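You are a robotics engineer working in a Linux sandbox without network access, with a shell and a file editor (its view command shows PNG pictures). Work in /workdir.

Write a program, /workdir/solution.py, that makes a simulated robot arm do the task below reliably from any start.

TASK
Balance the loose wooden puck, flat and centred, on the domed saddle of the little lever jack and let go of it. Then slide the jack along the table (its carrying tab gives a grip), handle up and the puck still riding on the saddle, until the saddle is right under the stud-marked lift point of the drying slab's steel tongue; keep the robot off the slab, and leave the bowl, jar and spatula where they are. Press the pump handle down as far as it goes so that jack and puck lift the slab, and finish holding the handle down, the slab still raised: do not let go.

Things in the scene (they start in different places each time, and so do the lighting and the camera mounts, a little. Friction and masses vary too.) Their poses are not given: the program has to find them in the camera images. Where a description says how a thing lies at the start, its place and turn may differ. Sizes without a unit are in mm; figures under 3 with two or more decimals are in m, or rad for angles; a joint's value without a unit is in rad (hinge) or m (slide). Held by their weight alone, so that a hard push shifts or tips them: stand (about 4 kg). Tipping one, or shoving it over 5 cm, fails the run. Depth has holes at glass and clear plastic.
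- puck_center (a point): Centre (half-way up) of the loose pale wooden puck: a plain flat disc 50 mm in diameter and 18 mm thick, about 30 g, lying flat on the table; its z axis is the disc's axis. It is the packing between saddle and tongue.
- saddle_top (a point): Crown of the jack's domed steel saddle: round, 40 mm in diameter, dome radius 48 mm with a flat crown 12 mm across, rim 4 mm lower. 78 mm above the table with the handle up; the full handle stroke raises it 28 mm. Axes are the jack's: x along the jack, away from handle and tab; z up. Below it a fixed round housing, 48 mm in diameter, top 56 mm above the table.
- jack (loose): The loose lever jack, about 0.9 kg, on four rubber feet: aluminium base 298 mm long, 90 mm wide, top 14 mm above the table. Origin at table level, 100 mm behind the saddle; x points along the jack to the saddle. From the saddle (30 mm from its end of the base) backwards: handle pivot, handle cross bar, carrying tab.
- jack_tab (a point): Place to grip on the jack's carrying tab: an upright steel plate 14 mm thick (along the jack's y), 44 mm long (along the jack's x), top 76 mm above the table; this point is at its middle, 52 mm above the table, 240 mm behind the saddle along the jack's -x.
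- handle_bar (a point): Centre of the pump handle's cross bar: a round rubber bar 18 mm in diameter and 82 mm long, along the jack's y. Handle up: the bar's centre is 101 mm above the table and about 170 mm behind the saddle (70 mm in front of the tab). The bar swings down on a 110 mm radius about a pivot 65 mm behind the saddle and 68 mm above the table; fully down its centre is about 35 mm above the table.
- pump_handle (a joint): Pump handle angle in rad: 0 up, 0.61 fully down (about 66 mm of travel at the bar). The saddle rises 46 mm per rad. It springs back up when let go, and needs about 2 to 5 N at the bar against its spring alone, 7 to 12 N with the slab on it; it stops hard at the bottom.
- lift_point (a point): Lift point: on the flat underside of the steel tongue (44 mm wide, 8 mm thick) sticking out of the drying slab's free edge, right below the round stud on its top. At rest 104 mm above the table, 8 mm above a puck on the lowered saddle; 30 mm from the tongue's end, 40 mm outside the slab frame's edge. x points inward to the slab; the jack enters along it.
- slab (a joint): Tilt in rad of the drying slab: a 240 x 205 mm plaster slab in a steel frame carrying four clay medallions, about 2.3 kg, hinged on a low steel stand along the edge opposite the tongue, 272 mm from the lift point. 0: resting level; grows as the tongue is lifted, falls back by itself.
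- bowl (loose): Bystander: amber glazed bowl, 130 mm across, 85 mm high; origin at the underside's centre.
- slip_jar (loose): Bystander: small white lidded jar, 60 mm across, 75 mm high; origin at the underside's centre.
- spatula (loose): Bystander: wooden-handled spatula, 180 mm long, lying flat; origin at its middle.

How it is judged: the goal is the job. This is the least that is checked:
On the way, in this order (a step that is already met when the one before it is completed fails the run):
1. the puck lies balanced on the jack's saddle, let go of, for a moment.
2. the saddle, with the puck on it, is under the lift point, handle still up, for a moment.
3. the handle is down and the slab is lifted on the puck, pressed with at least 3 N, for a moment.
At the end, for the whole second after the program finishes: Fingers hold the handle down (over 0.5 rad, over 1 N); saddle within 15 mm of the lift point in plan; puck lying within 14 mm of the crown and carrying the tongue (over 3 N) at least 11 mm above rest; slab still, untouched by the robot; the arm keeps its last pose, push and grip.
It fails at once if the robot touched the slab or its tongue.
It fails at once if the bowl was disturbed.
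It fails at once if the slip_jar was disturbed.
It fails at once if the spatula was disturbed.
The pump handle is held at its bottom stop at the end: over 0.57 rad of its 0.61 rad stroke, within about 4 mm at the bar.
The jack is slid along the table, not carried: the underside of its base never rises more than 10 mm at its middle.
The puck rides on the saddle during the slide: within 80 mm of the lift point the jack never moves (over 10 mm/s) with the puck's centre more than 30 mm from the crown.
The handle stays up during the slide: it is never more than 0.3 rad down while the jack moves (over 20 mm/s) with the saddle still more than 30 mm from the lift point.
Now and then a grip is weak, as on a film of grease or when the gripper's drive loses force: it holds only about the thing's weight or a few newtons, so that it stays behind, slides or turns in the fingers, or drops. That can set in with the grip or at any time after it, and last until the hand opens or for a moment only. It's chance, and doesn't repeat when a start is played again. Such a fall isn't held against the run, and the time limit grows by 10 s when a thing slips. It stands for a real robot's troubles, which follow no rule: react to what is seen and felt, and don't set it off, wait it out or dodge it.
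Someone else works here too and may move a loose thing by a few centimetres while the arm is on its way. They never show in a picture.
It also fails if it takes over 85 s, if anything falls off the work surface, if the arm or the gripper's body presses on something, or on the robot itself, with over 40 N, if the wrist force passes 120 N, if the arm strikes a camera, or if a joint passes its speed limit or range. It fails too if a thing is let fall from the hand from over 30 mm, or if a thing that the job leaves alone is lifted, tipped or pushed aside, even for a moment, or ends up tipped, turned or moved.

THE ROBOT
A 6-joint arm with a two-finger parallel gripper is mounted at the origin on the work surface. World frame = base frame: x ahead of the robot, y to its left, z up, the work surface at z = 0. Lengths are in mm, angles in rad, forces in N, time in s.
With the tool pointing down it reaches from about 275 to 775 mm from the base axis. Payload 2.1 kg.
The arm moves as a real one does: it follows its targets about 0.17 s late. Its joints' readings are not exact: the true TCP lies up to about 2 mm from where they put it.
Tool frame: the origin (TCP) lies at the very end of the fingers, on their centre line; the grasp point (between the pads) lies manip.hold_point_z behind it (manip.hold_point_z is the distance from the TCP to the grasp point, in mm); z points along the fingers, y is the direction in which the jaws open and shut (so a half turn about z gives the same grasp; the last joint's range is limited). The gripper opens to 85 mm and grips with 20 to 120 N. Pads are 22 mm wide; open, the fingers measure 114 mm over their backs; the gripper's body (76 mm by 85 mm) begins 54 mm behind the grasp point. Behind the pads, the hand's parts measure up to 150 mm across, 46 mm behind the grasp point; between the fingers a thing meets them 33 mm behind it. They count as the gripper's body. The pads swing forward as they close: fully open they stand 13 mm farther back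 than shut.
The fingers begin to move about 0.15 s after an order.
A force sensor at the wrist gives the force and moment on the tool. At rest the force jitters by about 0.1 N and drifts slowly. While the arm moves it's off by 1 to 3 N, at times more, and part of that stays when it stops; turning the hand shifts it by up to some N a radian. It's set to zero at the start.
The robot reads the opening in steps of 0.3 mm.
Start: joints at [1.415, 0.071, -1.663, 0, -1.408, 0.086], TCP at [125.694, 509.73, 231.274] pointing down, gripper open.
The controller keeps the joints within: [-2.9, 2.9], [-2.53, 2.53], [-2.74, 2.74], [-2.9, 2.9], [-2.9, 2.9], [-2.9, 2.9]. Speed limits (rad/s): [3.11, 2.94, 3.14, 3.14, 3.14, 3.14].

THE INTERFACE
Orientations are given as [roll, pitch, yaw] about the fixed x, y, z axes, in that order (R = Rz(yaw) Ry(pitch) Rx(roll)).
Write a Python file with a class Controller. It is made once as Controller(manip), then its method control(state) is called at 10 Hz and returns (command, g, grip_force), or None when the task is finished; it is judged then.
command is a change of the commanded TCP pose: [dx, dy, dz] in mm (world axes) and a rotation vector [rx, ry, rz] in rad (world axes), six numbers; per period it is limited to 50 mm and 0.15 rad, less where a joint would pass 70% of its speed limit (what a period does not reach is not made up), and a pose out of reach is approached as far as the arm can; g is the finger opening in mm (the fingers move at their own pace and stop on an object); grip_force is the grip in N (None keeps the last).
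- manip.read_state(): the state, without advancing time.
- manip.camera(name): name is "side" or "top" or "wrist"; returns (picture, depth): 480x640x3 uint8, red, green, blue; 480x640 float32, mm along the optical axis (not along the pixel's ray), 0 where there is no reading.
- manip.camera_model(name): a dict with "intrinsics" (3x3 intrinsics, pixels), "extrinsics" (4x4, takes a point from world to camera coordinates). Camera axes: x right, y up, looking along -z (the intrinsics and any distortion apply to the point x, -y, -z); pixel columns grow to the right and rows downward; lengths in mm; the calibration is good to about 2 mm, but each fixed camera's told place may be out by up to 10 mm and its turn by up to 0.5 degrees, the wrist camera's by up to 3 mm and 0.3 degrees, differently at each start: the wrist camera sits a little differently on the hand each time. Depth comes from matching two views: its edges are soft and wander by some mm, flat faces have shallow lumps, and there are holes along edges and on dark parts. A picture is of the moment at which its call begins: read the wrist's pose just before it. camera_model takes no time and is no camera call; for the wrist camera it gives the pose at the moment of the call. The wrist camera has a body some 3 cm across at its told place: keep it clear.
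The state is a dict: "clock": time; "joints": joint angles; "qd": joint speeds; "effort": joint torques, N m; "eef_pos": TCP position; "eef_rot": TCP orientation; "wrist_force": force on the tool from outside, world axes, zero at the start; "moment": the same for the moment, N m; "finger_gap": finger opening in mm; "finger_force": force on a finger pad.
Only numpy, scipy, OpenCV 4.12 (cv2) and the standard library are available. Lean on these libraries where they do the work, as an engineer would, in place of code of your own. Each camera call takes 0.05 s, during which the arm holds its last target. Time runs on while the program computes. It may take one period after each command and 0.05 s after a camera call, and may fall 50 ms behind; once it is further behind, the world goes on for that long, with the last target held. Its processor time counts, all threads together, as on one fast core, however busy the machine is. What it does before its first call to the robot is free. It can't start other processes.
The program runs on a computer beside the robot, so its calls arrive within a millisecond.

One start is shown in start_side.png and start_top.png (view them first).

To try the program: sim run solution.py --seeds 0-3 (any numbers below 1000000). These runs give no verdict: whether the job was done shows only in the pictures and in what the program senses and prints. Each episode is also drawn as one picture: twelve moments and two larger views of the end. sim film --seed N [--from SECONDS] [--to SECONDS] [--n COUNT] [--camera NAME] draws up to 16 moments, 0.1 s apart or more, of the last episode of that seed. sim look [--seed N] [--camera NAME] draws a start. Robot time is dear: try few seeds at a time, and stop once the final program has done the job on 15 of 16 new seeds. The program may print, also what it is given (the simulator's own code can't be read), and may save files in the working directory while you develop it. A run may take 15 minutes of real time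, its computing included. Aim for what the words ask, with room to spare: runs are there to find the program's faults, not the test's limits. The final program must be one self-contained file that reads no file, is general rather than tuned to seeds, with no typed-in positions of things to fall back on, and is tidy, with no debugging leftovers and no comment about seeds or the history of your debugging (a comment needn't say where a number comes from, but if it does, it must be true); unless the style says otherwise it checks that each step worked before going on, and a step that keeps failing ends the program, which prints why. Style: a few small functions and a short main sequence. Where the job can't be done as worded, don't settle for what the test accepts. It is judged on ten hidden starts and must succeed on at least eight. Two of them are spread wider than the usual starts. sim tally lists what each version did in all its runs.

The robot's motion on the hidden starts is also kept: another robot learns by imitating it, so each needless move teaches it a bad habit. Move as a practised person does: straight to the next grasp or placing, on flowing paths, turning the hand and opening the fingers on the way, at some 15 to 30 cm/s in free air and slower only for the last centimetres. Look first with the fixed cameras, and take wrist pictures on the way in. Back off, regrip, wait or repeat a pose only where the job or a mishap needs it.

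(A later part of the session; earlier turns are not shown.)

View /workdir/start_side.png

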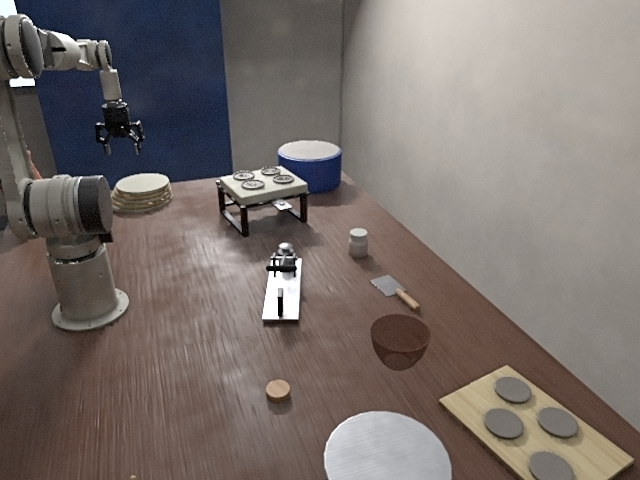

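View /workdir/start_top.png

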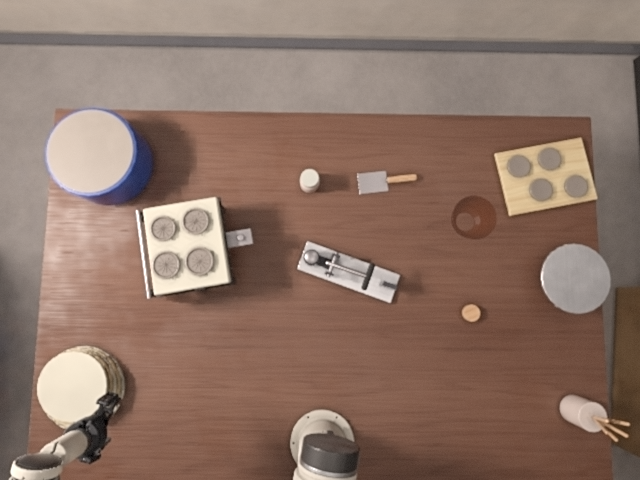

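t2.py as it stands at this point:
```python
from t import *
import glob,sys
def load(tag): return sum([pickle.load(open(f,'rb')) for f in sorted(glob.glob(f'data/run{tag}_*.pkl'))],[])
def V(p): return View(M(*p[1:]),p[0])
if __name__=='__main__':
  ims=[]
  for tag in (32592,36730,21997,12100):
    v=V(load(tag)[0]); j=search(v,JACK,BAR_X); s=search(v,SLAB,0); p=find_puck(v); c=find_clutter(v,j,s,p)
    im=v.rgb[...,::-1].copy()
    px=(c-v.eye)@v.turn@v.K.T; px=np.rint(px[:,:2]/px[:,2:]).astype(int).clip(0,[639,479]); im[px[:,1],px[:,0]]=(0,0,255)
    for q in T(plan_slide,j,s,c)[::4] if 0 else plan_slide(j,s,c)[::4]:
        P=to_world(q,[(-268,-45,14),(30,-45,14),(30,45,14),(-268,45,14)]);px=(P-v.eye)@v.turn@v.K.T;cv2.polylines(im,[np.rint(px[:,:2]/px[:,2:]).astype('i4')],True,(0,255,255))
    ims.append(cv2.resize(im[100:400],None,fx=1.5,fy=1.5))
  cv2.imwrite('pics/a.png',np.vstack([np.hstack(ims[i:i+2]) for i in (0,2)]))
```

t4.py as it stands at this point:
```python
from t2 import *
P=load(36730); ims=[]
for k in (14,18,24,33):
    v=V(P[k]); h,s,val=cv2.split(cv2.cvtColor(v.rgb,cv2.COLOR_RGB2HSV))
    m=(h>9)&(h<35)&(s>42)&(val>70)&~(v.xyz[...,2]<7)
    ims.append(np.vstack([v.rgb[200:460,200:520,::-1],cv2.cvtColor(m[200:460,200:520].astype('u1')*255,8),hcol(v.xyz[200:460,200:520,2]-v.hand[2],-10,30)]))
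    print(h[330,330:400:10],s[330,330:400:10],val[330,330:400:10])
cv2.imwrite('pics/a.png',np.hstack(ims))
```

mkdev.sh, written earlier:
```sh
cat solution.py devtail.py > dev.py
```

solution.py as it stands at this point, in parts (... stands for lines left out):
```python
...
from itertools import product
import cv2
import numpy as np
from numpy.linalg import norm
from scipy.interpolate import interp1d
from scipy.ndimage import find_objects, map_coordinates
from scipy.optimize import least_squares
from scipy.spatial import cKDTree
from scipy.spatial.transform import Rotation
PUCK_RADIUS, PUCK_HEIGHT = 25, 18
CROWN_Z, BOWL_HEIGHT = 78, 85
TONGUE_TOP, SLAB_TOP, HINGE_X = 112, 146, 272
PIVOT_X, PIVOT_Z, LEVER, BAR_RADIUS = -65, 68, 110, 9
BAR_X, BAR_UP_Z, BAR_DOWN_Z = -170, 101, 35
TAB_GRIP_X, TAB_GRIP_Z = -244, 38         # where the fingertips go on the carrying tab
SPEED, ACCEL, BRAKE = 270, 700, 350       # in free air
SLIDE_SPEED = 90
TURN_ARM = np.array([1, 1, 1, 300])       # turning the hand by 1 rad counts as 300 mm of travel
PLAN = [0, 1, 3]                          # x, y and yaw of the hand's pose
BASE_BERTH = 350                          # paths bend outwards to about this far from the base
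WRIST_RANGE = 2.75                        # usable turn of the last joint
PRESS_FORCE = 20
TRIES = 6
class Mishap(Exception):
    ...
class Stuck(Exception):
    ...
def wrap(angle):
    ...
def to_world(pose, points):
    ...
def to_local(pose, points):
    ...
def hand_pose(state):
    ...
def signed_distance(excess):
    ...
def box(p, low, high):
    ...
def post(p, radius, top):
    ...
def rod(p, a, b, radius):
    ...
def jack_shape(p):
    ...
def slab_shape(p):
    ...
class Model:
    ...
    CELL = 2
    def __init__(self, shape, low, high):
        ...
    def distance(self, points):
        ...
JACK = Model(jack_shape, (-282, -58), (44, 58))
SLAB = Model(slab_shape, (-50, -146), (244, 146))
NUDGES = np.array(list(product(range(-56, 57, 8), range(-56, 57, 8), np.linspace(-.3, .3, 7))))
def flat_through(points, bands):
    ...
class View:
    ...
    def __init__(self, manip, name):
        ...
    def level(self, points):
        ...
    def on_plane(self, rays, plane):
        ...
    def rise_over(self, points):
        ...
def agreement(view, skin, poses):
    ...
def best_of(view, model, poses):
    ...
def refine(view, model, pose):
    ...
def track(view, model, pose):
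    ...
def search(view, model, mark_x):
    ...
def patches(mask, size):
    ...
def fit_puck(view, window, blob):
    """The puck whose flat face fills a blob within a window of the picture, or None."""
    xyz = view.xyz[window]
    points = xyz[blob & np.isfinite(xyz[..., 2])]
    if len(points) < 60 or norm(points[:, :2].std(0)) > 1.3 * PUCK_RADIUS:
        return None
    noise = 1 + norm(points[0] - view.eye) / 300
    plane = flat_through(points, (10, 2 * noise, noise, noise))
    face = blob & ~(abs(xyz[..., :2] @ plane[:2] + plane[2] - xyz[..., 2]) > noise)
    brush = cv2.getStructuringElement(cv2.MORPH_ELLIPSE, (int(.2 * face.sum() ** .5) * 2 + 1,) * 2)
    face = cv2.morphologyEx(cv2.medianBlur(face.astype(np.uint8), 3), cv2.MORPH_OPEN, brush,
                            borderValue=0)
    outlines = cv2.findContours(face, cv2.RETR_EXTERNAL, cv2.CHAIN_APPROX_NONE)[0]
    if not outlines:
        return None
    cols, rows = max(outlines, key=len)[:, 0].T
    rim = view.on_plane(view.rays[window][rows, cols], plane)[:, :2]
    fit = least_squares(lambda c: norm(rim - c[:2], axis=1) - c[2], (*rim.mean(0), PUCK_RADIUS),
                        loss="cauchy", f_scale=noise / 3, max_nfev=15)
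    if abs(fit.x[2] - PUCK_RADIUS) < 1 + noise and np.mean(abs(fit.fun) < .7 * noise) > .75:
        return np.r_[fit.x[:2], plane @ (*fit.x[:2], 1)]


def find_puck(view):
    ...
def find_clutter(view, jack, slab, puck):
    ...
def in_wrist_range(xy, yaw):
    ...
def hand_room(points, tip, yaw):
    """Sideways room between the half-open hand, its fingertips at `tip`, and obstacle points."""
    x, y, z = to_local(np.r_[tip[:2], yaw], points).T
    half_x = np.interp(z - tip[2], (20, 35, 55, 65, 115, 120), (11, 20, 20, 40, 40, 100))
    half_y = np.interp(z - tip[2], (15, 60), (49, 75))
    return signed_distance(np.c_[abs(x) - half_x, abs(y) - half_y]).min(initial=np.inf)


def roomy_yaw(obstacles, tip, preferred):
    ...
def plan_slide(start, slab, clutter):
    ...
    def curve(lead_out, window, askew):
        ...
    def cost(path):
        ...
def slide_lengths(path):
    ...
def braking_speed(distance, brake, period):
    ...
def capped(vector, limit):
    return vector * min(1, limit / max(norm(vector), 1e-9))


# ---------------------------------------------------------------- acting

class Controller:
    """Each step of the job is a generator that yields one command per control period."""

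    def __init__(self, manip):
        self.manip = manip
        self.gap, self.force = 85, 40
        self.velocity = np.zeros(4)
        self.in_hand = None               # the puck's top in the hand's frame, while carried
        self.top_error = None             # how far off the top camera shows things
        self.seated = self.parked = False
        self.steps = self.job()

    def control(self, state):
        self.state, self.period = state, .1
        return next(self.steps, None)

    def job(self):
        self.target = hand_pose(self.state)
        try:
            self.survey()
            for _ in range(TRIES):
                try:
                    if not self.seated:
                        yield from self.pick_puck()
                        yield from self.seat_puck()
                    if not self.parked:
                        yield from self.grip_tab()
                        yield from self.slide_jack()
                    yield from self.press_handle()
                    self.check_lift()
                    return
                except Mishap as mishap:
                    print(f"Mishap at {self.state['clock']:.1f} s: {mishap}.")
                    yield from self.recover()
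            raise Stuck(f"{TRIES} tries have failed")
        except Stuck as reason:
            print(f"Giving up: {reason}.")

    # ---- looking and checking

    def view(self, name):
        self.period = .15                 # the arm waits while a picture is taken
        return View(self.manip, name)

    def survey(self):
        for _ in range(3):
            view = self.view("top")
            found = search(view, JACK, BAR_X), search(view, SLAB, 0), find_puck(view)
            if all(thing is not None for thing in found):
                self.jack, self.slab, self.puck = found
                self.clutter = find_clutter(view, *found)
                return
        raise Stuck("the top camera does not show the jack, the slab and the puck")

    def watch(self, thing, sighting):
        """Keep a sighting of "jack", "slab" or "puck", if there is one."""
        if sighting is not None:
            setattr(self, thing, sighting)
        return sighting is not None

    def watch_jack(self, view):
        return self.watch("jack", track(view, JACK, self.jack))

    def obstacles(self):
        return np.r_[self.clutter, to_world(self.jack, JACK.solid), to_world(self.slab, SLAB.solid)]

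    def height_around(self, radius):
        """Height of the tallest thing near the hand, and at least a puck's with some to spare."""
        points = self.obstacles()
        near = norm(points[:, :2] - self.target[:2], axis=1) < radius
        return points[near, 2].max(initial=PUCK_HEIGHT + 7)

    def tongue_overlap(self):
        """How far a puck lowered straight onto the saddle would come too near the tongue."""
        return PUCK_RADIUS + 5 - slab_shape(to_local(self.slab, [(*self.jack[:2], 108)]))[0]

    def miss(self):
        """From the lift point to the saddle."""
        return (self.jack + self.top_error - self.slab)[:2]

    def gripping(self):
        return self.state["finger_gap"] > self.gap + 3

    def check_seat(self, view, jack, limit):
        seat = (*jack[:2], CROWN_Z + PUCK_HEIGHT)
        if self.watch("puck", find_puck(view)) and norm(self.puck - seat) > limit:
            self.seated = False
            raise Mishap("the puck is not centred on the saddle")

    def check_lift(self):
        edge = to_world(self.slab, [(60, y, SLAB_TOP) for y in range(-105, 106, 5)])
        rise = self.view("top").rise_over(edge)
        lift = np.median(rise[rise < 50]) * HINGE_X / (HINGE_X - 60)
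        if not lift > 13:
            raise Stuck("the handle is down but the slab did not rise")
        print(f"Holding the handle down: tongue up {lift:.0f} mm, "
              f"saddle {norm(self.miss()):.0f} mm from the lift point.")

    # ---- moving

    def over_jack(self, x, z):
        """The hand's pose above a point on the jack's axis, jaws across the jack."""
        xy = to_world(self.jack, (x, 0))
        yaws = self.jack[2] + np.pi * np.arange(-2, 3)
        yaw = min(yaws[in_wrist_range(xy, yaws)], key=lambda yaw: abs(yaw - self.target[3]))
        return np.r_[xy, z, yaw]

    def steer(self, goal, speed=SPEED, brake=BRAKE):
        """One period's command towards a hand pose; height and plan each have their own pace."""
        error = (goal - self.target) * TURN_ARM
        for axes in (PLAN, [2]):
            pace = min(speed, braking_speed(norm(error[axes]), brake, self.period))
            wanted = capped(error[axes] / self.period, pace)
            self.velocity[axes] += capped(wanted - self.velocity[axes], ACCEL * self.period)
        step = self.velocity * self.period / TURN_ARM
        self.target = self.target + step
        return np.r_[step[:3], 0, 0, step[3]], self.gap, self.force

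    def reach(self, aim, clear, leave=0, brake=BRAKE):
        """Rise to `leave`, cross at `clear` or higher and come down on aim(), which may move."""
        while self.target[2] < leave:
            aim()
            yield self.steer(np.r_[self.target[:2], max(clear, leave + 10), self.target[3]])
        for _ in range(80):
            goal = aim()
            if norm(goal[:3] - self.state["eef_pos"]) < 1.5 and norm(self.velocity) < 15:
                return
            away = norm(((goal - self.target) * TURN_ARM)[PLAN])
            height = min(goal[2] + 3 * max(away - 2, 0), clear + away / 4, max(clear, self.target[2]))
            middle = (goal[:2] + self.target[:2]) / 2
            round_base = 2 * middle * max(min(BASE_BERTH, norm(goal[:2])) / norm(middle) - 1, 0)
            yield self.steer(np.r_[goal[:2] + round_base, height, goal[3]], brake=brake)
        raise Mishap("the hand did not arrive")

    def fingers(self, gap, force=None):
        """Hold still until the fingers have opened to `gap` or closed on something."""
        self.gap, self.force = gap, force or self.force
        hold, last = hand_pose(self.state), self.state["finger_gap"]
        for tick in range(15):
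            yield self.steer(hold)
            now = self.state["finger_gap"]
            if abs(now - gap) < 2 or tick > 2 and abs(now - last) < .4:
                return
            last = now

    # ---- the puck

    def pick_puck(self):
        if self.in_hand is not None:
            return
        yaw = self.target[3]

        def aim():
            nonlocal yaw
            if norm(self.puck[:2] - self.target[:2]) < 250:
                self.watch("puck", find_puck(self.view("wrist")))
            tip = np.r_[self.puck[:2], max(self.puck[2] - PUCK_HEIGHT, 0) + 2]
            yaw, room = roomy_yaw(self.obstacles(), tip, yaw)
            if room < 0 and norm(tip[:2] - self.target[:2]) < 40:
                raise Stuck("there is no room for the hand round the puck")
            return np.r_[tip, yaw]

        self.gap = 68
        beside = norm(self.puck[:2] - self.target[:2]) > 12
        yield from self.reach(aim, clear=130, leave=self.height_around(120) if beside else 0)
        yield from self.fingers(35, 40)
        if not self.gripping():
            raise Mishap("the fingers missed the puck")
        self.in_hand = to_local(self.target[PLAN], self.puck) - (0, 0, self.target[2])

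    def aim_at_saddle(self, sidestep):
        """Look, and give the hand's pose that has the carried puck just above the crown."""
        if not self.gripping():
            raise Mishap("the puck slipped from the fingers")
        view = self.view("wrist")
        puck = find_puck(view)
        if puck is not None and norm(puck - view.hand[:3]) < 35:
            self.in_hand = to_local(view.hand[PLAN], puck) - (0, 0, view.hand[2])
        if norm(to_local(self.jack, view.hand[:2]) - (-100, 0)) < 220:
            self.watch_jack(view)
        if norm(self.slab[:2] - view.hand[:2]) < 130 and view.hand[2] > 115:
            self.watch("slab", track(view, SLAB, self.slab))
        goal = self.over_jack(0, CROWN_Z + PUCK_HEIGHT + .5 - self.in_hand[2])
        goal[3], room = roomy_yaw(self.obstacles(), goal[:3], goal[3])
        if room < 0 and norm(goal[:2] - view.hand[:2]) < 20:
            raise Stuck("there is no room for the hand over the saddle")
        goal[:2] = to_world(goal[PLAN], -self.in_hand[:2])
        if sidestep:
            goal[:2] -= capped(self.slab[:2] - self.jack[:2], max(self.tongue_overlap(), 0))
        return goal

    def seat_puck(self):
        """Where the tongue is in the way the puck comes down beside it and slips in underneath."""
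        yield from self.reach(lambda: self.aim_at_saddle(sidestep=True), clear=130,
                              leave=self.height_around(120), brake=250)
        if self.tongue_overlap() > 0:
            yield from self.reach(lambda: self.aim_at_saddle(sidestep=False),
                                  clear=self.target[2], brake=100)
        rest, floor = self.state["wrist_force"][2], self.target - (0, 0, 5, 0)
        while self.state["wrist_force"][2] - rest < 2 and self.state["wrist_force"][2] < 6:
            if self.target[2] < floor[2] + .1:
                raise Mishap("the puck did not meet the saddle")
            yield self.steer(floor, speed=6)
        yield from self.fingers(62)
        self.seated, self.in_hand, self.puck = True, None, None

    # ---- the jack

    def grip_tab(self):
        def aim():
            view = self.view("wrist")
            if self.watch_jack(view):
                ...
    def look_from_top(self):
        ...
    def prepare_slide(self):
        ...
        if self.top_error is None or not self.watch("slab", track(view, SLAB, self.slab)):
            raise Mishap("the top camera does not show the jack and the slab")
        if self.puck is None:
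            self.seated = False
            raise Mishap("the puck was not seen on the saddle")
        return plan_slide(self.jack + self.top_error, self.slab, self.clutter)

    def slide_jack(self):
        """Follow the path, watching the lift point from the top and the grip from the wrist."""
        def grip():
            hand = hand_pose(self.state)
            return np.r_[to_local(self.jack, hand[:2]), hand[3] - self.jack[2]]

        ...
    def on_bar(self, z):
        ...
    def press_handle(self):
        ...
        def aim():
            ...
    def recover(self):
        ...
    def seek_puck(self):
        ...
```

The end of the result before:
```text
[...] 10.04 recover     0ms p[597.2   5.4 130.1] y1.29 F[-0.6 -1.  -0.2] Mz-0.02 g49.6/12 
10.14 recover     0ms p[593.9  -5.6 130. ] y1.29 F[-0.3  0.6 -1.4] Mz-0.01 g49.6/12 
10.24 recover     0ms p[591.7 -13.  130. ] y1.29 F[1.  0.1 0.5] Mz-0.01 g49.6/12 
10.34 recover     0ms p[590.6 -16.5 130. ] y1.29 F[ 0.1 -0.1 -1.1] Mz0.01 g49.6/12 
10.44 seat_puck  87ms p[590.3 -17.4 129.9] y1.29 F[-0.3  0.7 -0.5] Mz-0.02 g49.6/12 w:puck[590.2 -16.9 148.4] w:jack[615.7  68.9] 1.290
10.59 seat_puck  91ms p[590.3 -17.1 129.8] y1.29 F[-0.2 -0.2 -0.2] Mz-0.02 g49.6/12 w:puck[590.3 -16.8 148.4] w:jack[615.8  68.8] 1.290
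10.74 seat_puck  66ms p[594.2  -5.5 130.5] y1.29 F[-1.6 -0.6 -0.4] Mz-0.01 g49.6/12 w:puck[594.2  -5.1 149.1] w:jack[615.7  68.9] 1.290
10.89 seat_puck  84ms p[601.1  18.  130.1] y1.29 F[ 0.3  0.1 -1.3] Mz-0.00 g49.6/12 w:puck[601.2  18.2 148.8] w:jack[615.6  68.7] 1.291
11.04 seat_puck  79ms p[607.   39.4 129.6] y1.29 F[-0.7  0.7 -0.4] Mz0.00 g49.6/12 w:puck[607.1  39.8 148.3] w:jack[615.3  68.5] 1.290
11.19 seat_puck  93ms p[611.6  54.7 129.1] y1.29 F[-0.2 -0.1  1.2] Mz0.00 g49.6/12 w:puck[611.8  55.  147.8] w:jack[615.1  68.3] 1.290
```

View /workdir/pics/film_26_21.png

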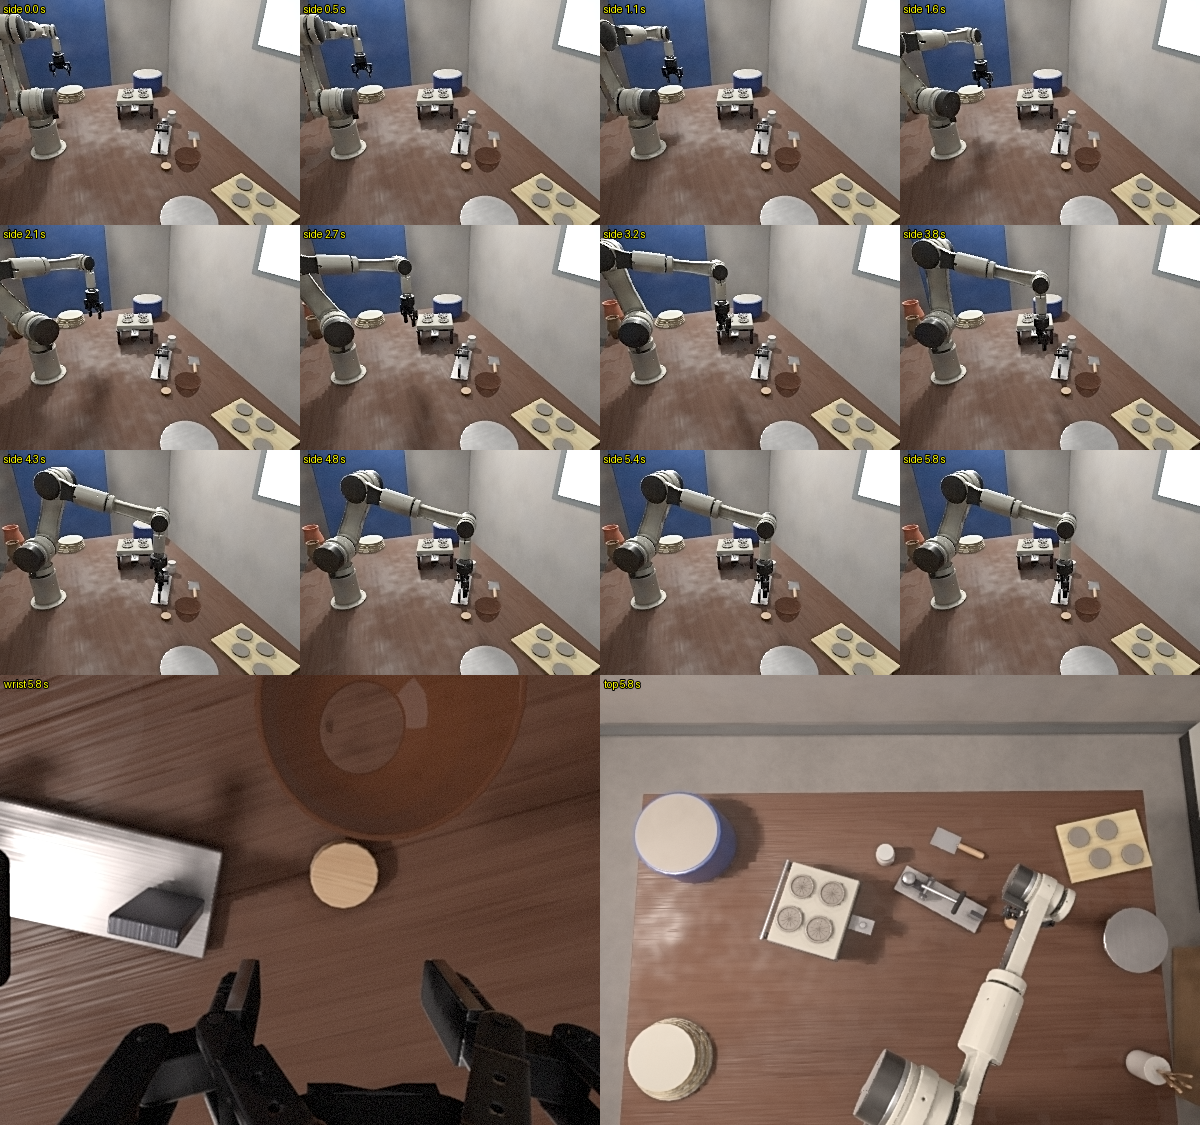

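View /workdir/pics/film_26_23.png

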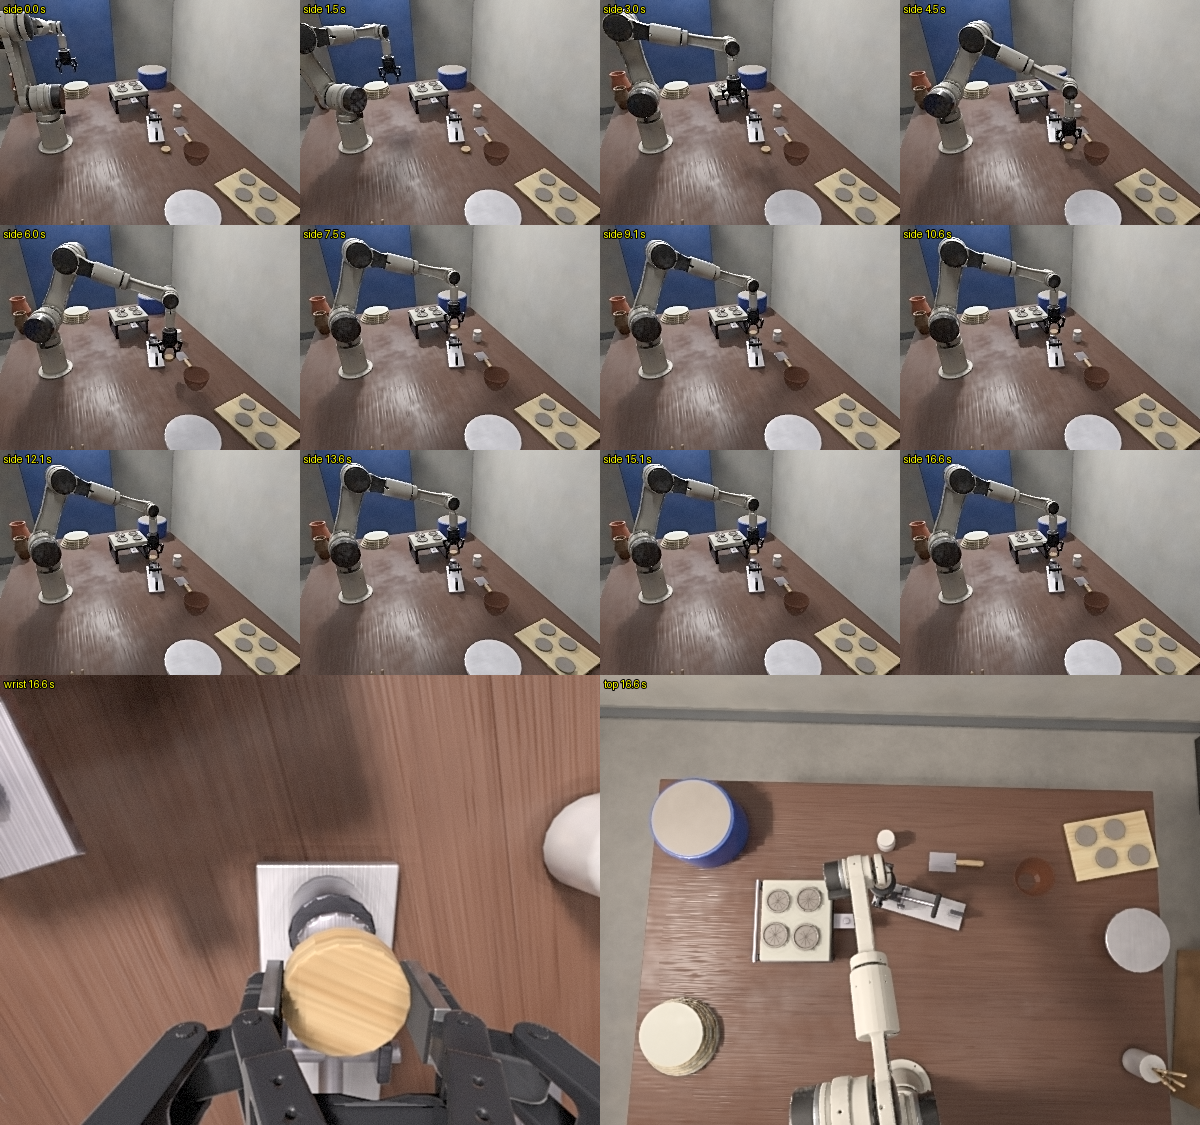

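```bash
cd /workdir; cat > t4.py <<'E'
from t2 import *
P=load(20796)
v=V(P[0]); j=search(v,JACK,BAR_X); s=search(v,SLAB,0); p=find_puck(v); c=find_clutter(v,j,s,p); b=c[abs(c[:,2]-85)<1e-3]
print('top',p,cv2.minEnclosingCircle(b[norm(b[:,:2]-p[:2],axis=1)<200,:2].astype('f4')),norm(b[:,:2]-p[:2],axis=1).min(),j)
for q in P[1:]:
    if q[0]!='wrist': continue
    v=V(q); g=patches(np.isnan(v.xyz[...,2]),15); b=v.on_plane(v.rays[g],(0,0,85)); p=find_puck(v)
    if len(b) and p is not None: print(v.hand,p,cv2.minEnclosingCircle(b[:,:2].astype('f4')),norm(b[:,:2]-p[:2],axis=1).min())
H=to_local(v.hand[PLAN],v.xyz.reshape(-1,3))-(0,0,v.hand[2]); H=H[H[:,2]>0]
for z in range(0,110,5):
    h=H[(H[:,2]>z)&(H[:,2]<z+5)]
    if len(h)>20: print(z,np.percentile(h[:,0],99),np.percentile(h[:,1],(.5,99.5)), np.percentile(h[h[:,0]>np.percentile(h[:,0],99)-4,1],(2,98)))
log,pics,top,side=pickle.load(open('data/ex.pkl','rb'))
ims=[]
for q in (P[-2],):
    cv2.imwrite('pics/a.png',cv2.resize(q[1][0][200:400,280:440,::-1],None,fx=5,fy=5,interpolation=cv2.INTER_CUBIC))
E
python3 t4.py
```

View /workdir/pics/a.png

```text
import 3.7177772521972656 271 453
top [ 553.74  -361.865   16.649] ((647.3062133789062, -399.6968994140625), 64.75914001464844) 37.19335289543124 [690.878 -27.917   1.041]
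[ 472.99  -198.341  192.62    -0.013] [ 549.442 -366.252   17.878] ((594.6739501953125, -348.5828857421875), 18.698240280151367) 35.0394139552853
[ 487.997 -231.193  182.839   -0.074] [ 549.779 -366.604   17.912] ((596.1045532226562, -367.23870849609375), 34.38983917236328) 35.54739577778541
[ 502.914 -264.173  173.023   -0.134] [ 550.248 -366.567   17.84 ] ((603.6226196289062, -383.57623291015625), 49.37322235107422) 37.084960771265344
[ 517.488 -296.463  162.91    -0.193] [ 550.733 -366.623   17.86 ] ((622.2972412109375, -399.32275390625), 60.03152847290039) 36.937608866773026
[ 529.75  -323.745  152.314   -0.243] [ 551.159 -367.008   17.886] ((636.9482421875, -403.586669921875), 63.703216552734375) 36.731299887094735
[ 538.708 -343.738  139.591   -0.279] [ 551.167 -366.837   17.921] ((642.5572509765625, -405.1453857421875), 64.33834838867188) 37.032291041571455
0 7.73976013446068 [-63.299  63.729] [-43.767  42.057]
5 10.138914300805963 [-61.899 112.984] [-43.012  42.06 ]
10 12.089107273508855 [-81.499  91.65 ] [-41.099  40.867]
15 12.088073853133514 [-78.415  66.911] [-41.686  41.399]
20 12.18267424098095 [-83.212  69.799] [-42.605  42.087]
25 12.188876518914757 [-80.314  76.132] [-42.488  42.205]
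30 12.330115321045632 [-75.374  74.738] [-41.802  41.701]
35 12.207937001263112 [-68.812  76.443] [-42.959  42.07 ]
40 12.216980570494364 [-68.651  73.286] [-43.562  44.867]
45 13.21661715929832 [-69.429  77.442] [-45.419  46.493]
50 14.530004058923407 [-64.687  81.185] [-59.343  60.707]
55 14.35880461961348 [-62.227  68.946] [-60.251  64.49 ]
60 14.031209665086806 [-63.032  65.68 ] [-59.765  65.224]
65 17.149738084924945 [-61.491  70.934] [-55.542  64.354]
70 18.183312335471353 [-54.204  68.363] [-34.907  37.08 ]
75 18.279440444034563 [-33.88   67.007] [-33.311  35.209]
80 18.380280172744886 [-30.97   67.043] [-30.439  32.567]
85 18.629873776390486 [-28.403  66.133] [-27.521  29.476]
90 19.91862050363748 [-25.188  27.357] [-24.664  27.001]
```

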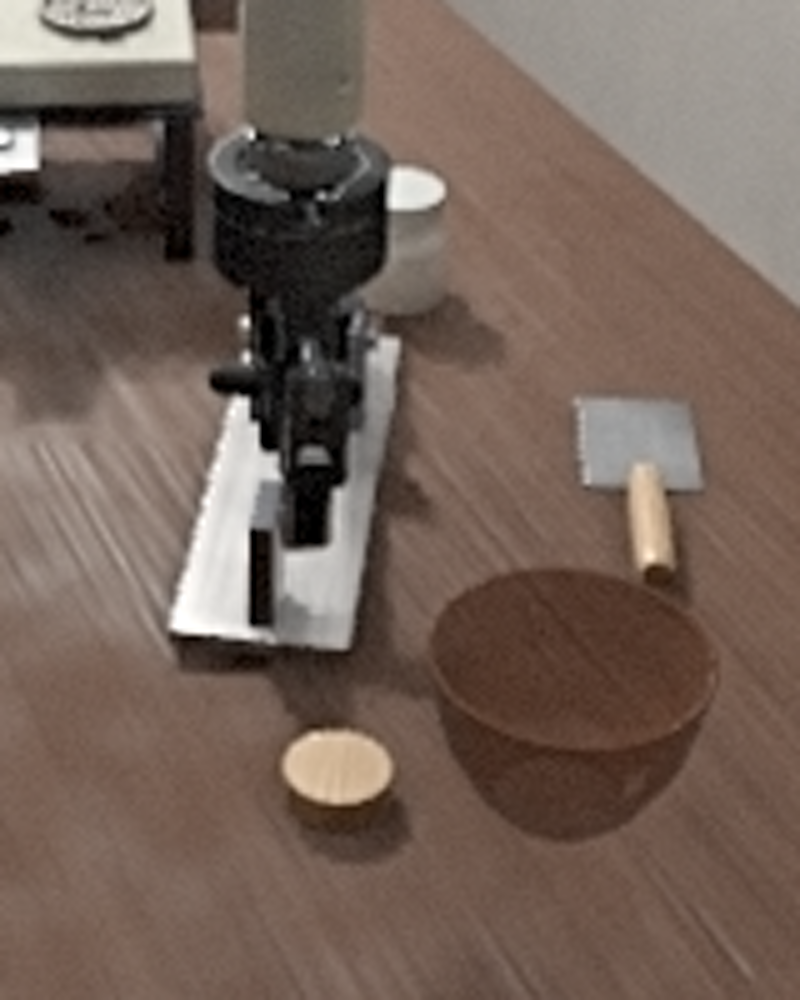

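```bash
cd /workdir; python3 - <<'E'
s=open('solution.py').read()
s=s.replace("(20, 35, 55, 65, 115, 120), (11, 20, 20, 40, 40, 100))","(40, 70, 110, 115, 120), (13, 20, 38, 38, 100))")
s=s.replace("if room < 0 and norm(tip","if room < -5 and norm(tip")
s=s.replace("""    face = blob & ~(abs(xyz""","""    if norm(plane[:2]) > .6:
        return None
    face = blob & ~(abs(xyz""")
s=s.replace("""        goal = self.over_jack(0, CROWN_Z + PUCK_HEIGHT + .5 - self.in_hand[2])
        goal[3], room = roomy_yaw(self.obstacles(), goal[:3], goal[3])
""","""        goal = self.over_jack(0, CROWN_Z)
        goal[3], room = roomy_yaw(self.obstacles(), goal[:3], goal[3])
""")
s=s.replace("""        goal[:2] = to_world(goal[PLAN], -self.in_hand[:2])
""","""        goal[:3] = to_world(goal[PLAN], (0, 0, CROWN_Z + PUCK_HEIGHT + .5) - self.in_hand)
""")
s=s.replace('''        if not self.gripping():
            raise Mishap("the puck slipped from the fingers")
        view = self.view("wrist")
        puck = find_puck(view)
        if puck is not None and norm(puck - view.hand[:3]) < 35:
            self.in_hand = to_local(view.hand[PLAN], puck) - (0, 0, view.hand[2])
''','''        view = self.watch_load()
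''')
s=s.replace('''    def aim_at_saddle(''','''    def watch_load(self):
        """Take a wrist picture and note how the carried puck sits in the fingers."""
        if not self.gripping():
            raise Mishap("the puck slipped from the fingers")
        view = self.view("wrist")
        puck = find_puck(view)
        if puck is not None and norm(puck - view.hand[:3]) < 35:
            self.in_hand = to_local(view.hand[PLAN], puck) - (0, 0, view.hand[2])
        return view

    def aim_at_saddle(''')
a=s.index('        rest, floor ='); b=s.index('    # ---- the jack')
s=s[:a]+'''        yield from self.touch_down()
        yield from self.fingers(62)
        self.seated, self.in_hand, self.puck = True, None, None

    def touch_down(self):
        """Lower until the saddle is felt, or is seen to push the puck up in a weak grip."""
        rest, level = min(self.state["wrist_force"][2], 3), self.in_hand[2]
        floor = self.target - (0, 0, 6, 0)
        while self.state["wrist_force"][2] < rest + 2 and self.in_hand[2] < level + 1:
            if self.target[2] < floor[2] + .1:
                raise Mishap("the puck did not meet the saddle")
            self.watch_load()
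            yield self.steer(floor, speed=6)

'''+s[b:]
open('solution.py','w').write(s)
E
grep -h -o 'g[0-9.]*/[0-9]* ' data/log*.txt | sort | uniq -c | sort -k1 -n -r | head -0; rm data/run*; sh mkdev.sh; sim run dev.py --seeds 21,23,40-45
```

```text
seed 21: ran (21.54 s, 0.09 s of it while the program computed)
  peaks (forces smoothed over 0.04 s; joint_speed as a share of its limit): {'wrist_N': 21.91, 'joint_speed': 0.23}
  printed:
    Holding the handle down: tongue up 21 mm, saddle 2 mm from the lift point.
    log 20796
seed 23: ran (19.49 s, 0.14 s of it while the program computed)
  peaks (forces smoothed over 0.04 s; joint_speed as a share of its limit): {'wrist_N': 20.57, 'joint_speed': 0.24}; upsets: ['puck was moved 27 mm at 3.0 s']
  printed:
    Holding the handle down: tongue up 21 mm, saddle 3 mm from the lift point.
    log 2605
seed 40: ran (20.11 s, 0.06 s of it while the program computed)
  peaks (forces smoothed over 0.04 s; joint_speed as a share of its limit): {'wrist_N': 22.56, 'joint_speed': 0.28}
  printed:
    Holding the handle down: tongue up 20 mm, saddle 2 mm from the lift point.
    log 33442
seed 41: ran (19.9 s, 0.2 s of it while the program computed)
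  peaks (forces smoothed over 0.04 s; joint_speed as a share of its limit): {'wrist_N': 19.9, 'joint_speed': 0.28}; upsets: ['puck was moved 15 mm at 2.7 s']
  printed:
    Holding the handle down: tongue up 19 mm, saddle 1 mm from the lift point.
    log 21818
seed 42: ran (20.14 s, 0.14 s of it while the program computed)
  peaks (forces smoothed over 0.04 s; joint_speed as a share of its limit): {'wrist_N': 20.77, 'joint_speed': 0.26}
  printed:
    Holding the handle down: tongue up 21 mm, saddle 1 mm from the lift point.
    log 17628
seed 43: ran (19.62 s, 0.07 s of it while the program computed)
  peaks (forces smoothed over 0.04 s; joint_speed as a share of its limit): {'wrist_N': 21.13, 'joint_speed': 0.29}
  printed:
    Holding the handle down: tongue up 20 mm, saddle 2 mm from the lift point.
    log 9642
seed 44: ran (19.66 s, 0.11 s of it while the program computed)
  peaks (forces smoothed over 0.04 s; joint_speed as a share of its limit): {'wrist_N': 20.93, 'joint_speed': 0.28}
  printed:
    Holding the handle down: tongue up 20 mm, saddle 3 mm from the lift point.
    log 35330
seed 45: ran (20.51 s, 0.16 s of it while the program computed)
  peaks (forces smoothed over 0.04 s; joint_speed as a share of its limit): {'wrist_N': 21.3, 'joint_speed': 0.27}
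  printed:
    Holding the handle down: tongue up 23 mm, saddle 1 mm from the lift point.
    log 21379
seed 21 drawn, picture: /workdir/pics/film_34_21.png
seed 23 drawn, picture: /workdir/pics/film_34_23.png
seed 40 drawn, picture: /workdir/pics/film_34_40.png
seed 41 drawn, picture: /workdir/pics/film_34_41.png
seed 42 drawn, picture: /workdir/pics/film_34_42.png
seed 43 drawn, picture: /workdir/pics/film_34_43.png
seed 44 drawn, picture: /workdir/pics/film_34_44.png
seed 45 drawn, picture: /workdir/pics/film_34_45.png
8 run
```

```bash
cd /workdir; rm -f data/run*; cat > faulttail.py <<'E'

_Logged=Controller
class Controller(_Logged):
    n=0; done=False
    def control(s,st):
        r=super().control(st)
        if r is None or s.done: return r
        g=s.steps.gi_yieldfrom.__name__; p=st['eef_pos']
        away=norm(p[:2]-s.jack[:2])
        if FAULT=='stay' and g=='seat_puck' or FAULT.startswith('drop') and g=='seat_puck' and away<int(FAULT[4:]) and p[2]>100:
            s.n+=1; s.done=s.n>2; return r[0],53,r[2]
        if FAULT=='tab' and g=='slide_jack':
            s.n+=1
            if s.n>8: return r[0],15.5,r[2]
        if FAULT=='tab' and g=='recover': s.done=True
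        if FAULT=='tabend' and g=='slide_jack' and s.top_error is not None and norm(s.miss())<40: return r[0],15.5,r[2]
        if FAULT=='tabend' and g=='recover': s.done=True
        return r
    def touch_down(s):
        if FAULT=='off' and not s.done:
            s.done=True; goal=s.target+(8,0,0,0)
            for _ in range(5): yield s.steer(goal)
        yield from super().touch_down()
E
f(){ (cat solution.py; sed 's/KEEP=any.*/KEEP=False/' devtail.py; echo "FAULT='$1'"; cat faulttail.py) > fault.py; echo "== $1"; sim run fault.py --seeds $2; }; declare -f f > f.sh
f stay 40; f drop300 42; f drop70 43; f tab 44; f tabend 45; f off 41
```

```text
== stay
seed 40: ran (23.51 s, 0.16 s of it while the program computed)
  peaks (forces smoothed over 0.04 s; joint_speed as a share of its limit): {'wrist_N': 22.97, 'joint_speed': 0.28}
  printed:
    Mishap at 6.3 s: the puck slipped from the fingers.
    Holding the handle down: tongue up 20 mm, saddle 2 mm from the lift point.
    log 33442
seed 40 drawn, picture: /workdir/pics/film_35_40.png
1 run
== drop300
seed 42: ran (19.67 s, 0.07 s of it while the program computed)
  peaks (forces smoothed over 0.04 s; joint_speed as a share of its limit): {'wrist_N': 7.44, 'joint_speed': 0.3}
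  printed:
    Mishap at 7.9 s: the puck slipped from the fingers.
    Mishap at 13.6 s: the fingers missed the puck.
    Giving up: there is no room for the hand round the puck.
    log 17628
seed 42 drawn, picture: /workdir/pics/film_36_42.png
1 run
== drop70
seed 43: ran (81.37 s, 0.12 s of it while the program computed)
  peaks (forces smoothed over 0.04 s; joint_speed as a share of its limit): {'wrist_N': 13.98, 'joint_speed': 0.31}
  printed:
    Mishap at 8.1 s: the puck slipped from the fingers.
    Mishap at 25.4 s: the hand did not arrive.
    Mishap at 38.7 s: the hand did not arrive.
    Mishap at 52.0 s: the hand did not arrive.
    Mishap at 65.3 s: the hand did not arrive.
    Mishap at 78.6 s: the hand did not arrive.
    Giving up: 6 tries have failed.
    log 9642
seed 43 drawn, picture: /workdir/pics/film_37_43.png
1 run
== tab
seed 44: ran (21.35 s, 0.05 s of it while the program computed)
  peaks (forces smoothed over 0.04 s; joint_speed as a share of its limit): {'wrist_N': 21.26, 'joint_speed': 0.28}
  printed:
    Mishap at 14.1 s: the tab slipped in the fingers.
    Holding the handle down: tongue up 19 mm, saddle 1 mm from the lift point.
    log 35330
seed 44 drawn, picture: /workdir/pics/film_38_44.png
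1 run
== tabend
seed 45: ran (22.36 s, 0.06 s of it while the program computed)
  peaks (forces smoothed over 0.04 s; joint_speed as a share of its limit): {'wrist_N': 20.03, 'joint_speed': 0.27}
  printed:
    Mishap at 15.2 s: the tab slipped in the fingers.
    Holding the handle down: tongue up 23 mm, saddle 1 mm from the lift point.
    log 21379
seed 45 drawn, picture: /workdir/pics/film_39_45.png
1 run
== off
seed 41: ran (28.43 s, 0.08 s of it while the program computed)
  peaks (forces smoothed over 0.04 s; joint_speed as a share of its limit): {'wrist_N': 19.91, 'joint_speed': 0.29}; upsets: ['puck was moved 15 mm at 2.6 s']
  printed:
    Mishap at 9.3 s: the puck is not centred on the saddle.
    Holding the handle down: tongue up 21 mm, saddle 2 mm from the lift point.
    log 21818
seed 41 drawn, picture: /workdir/pics/film_40_41.png
1 run
```

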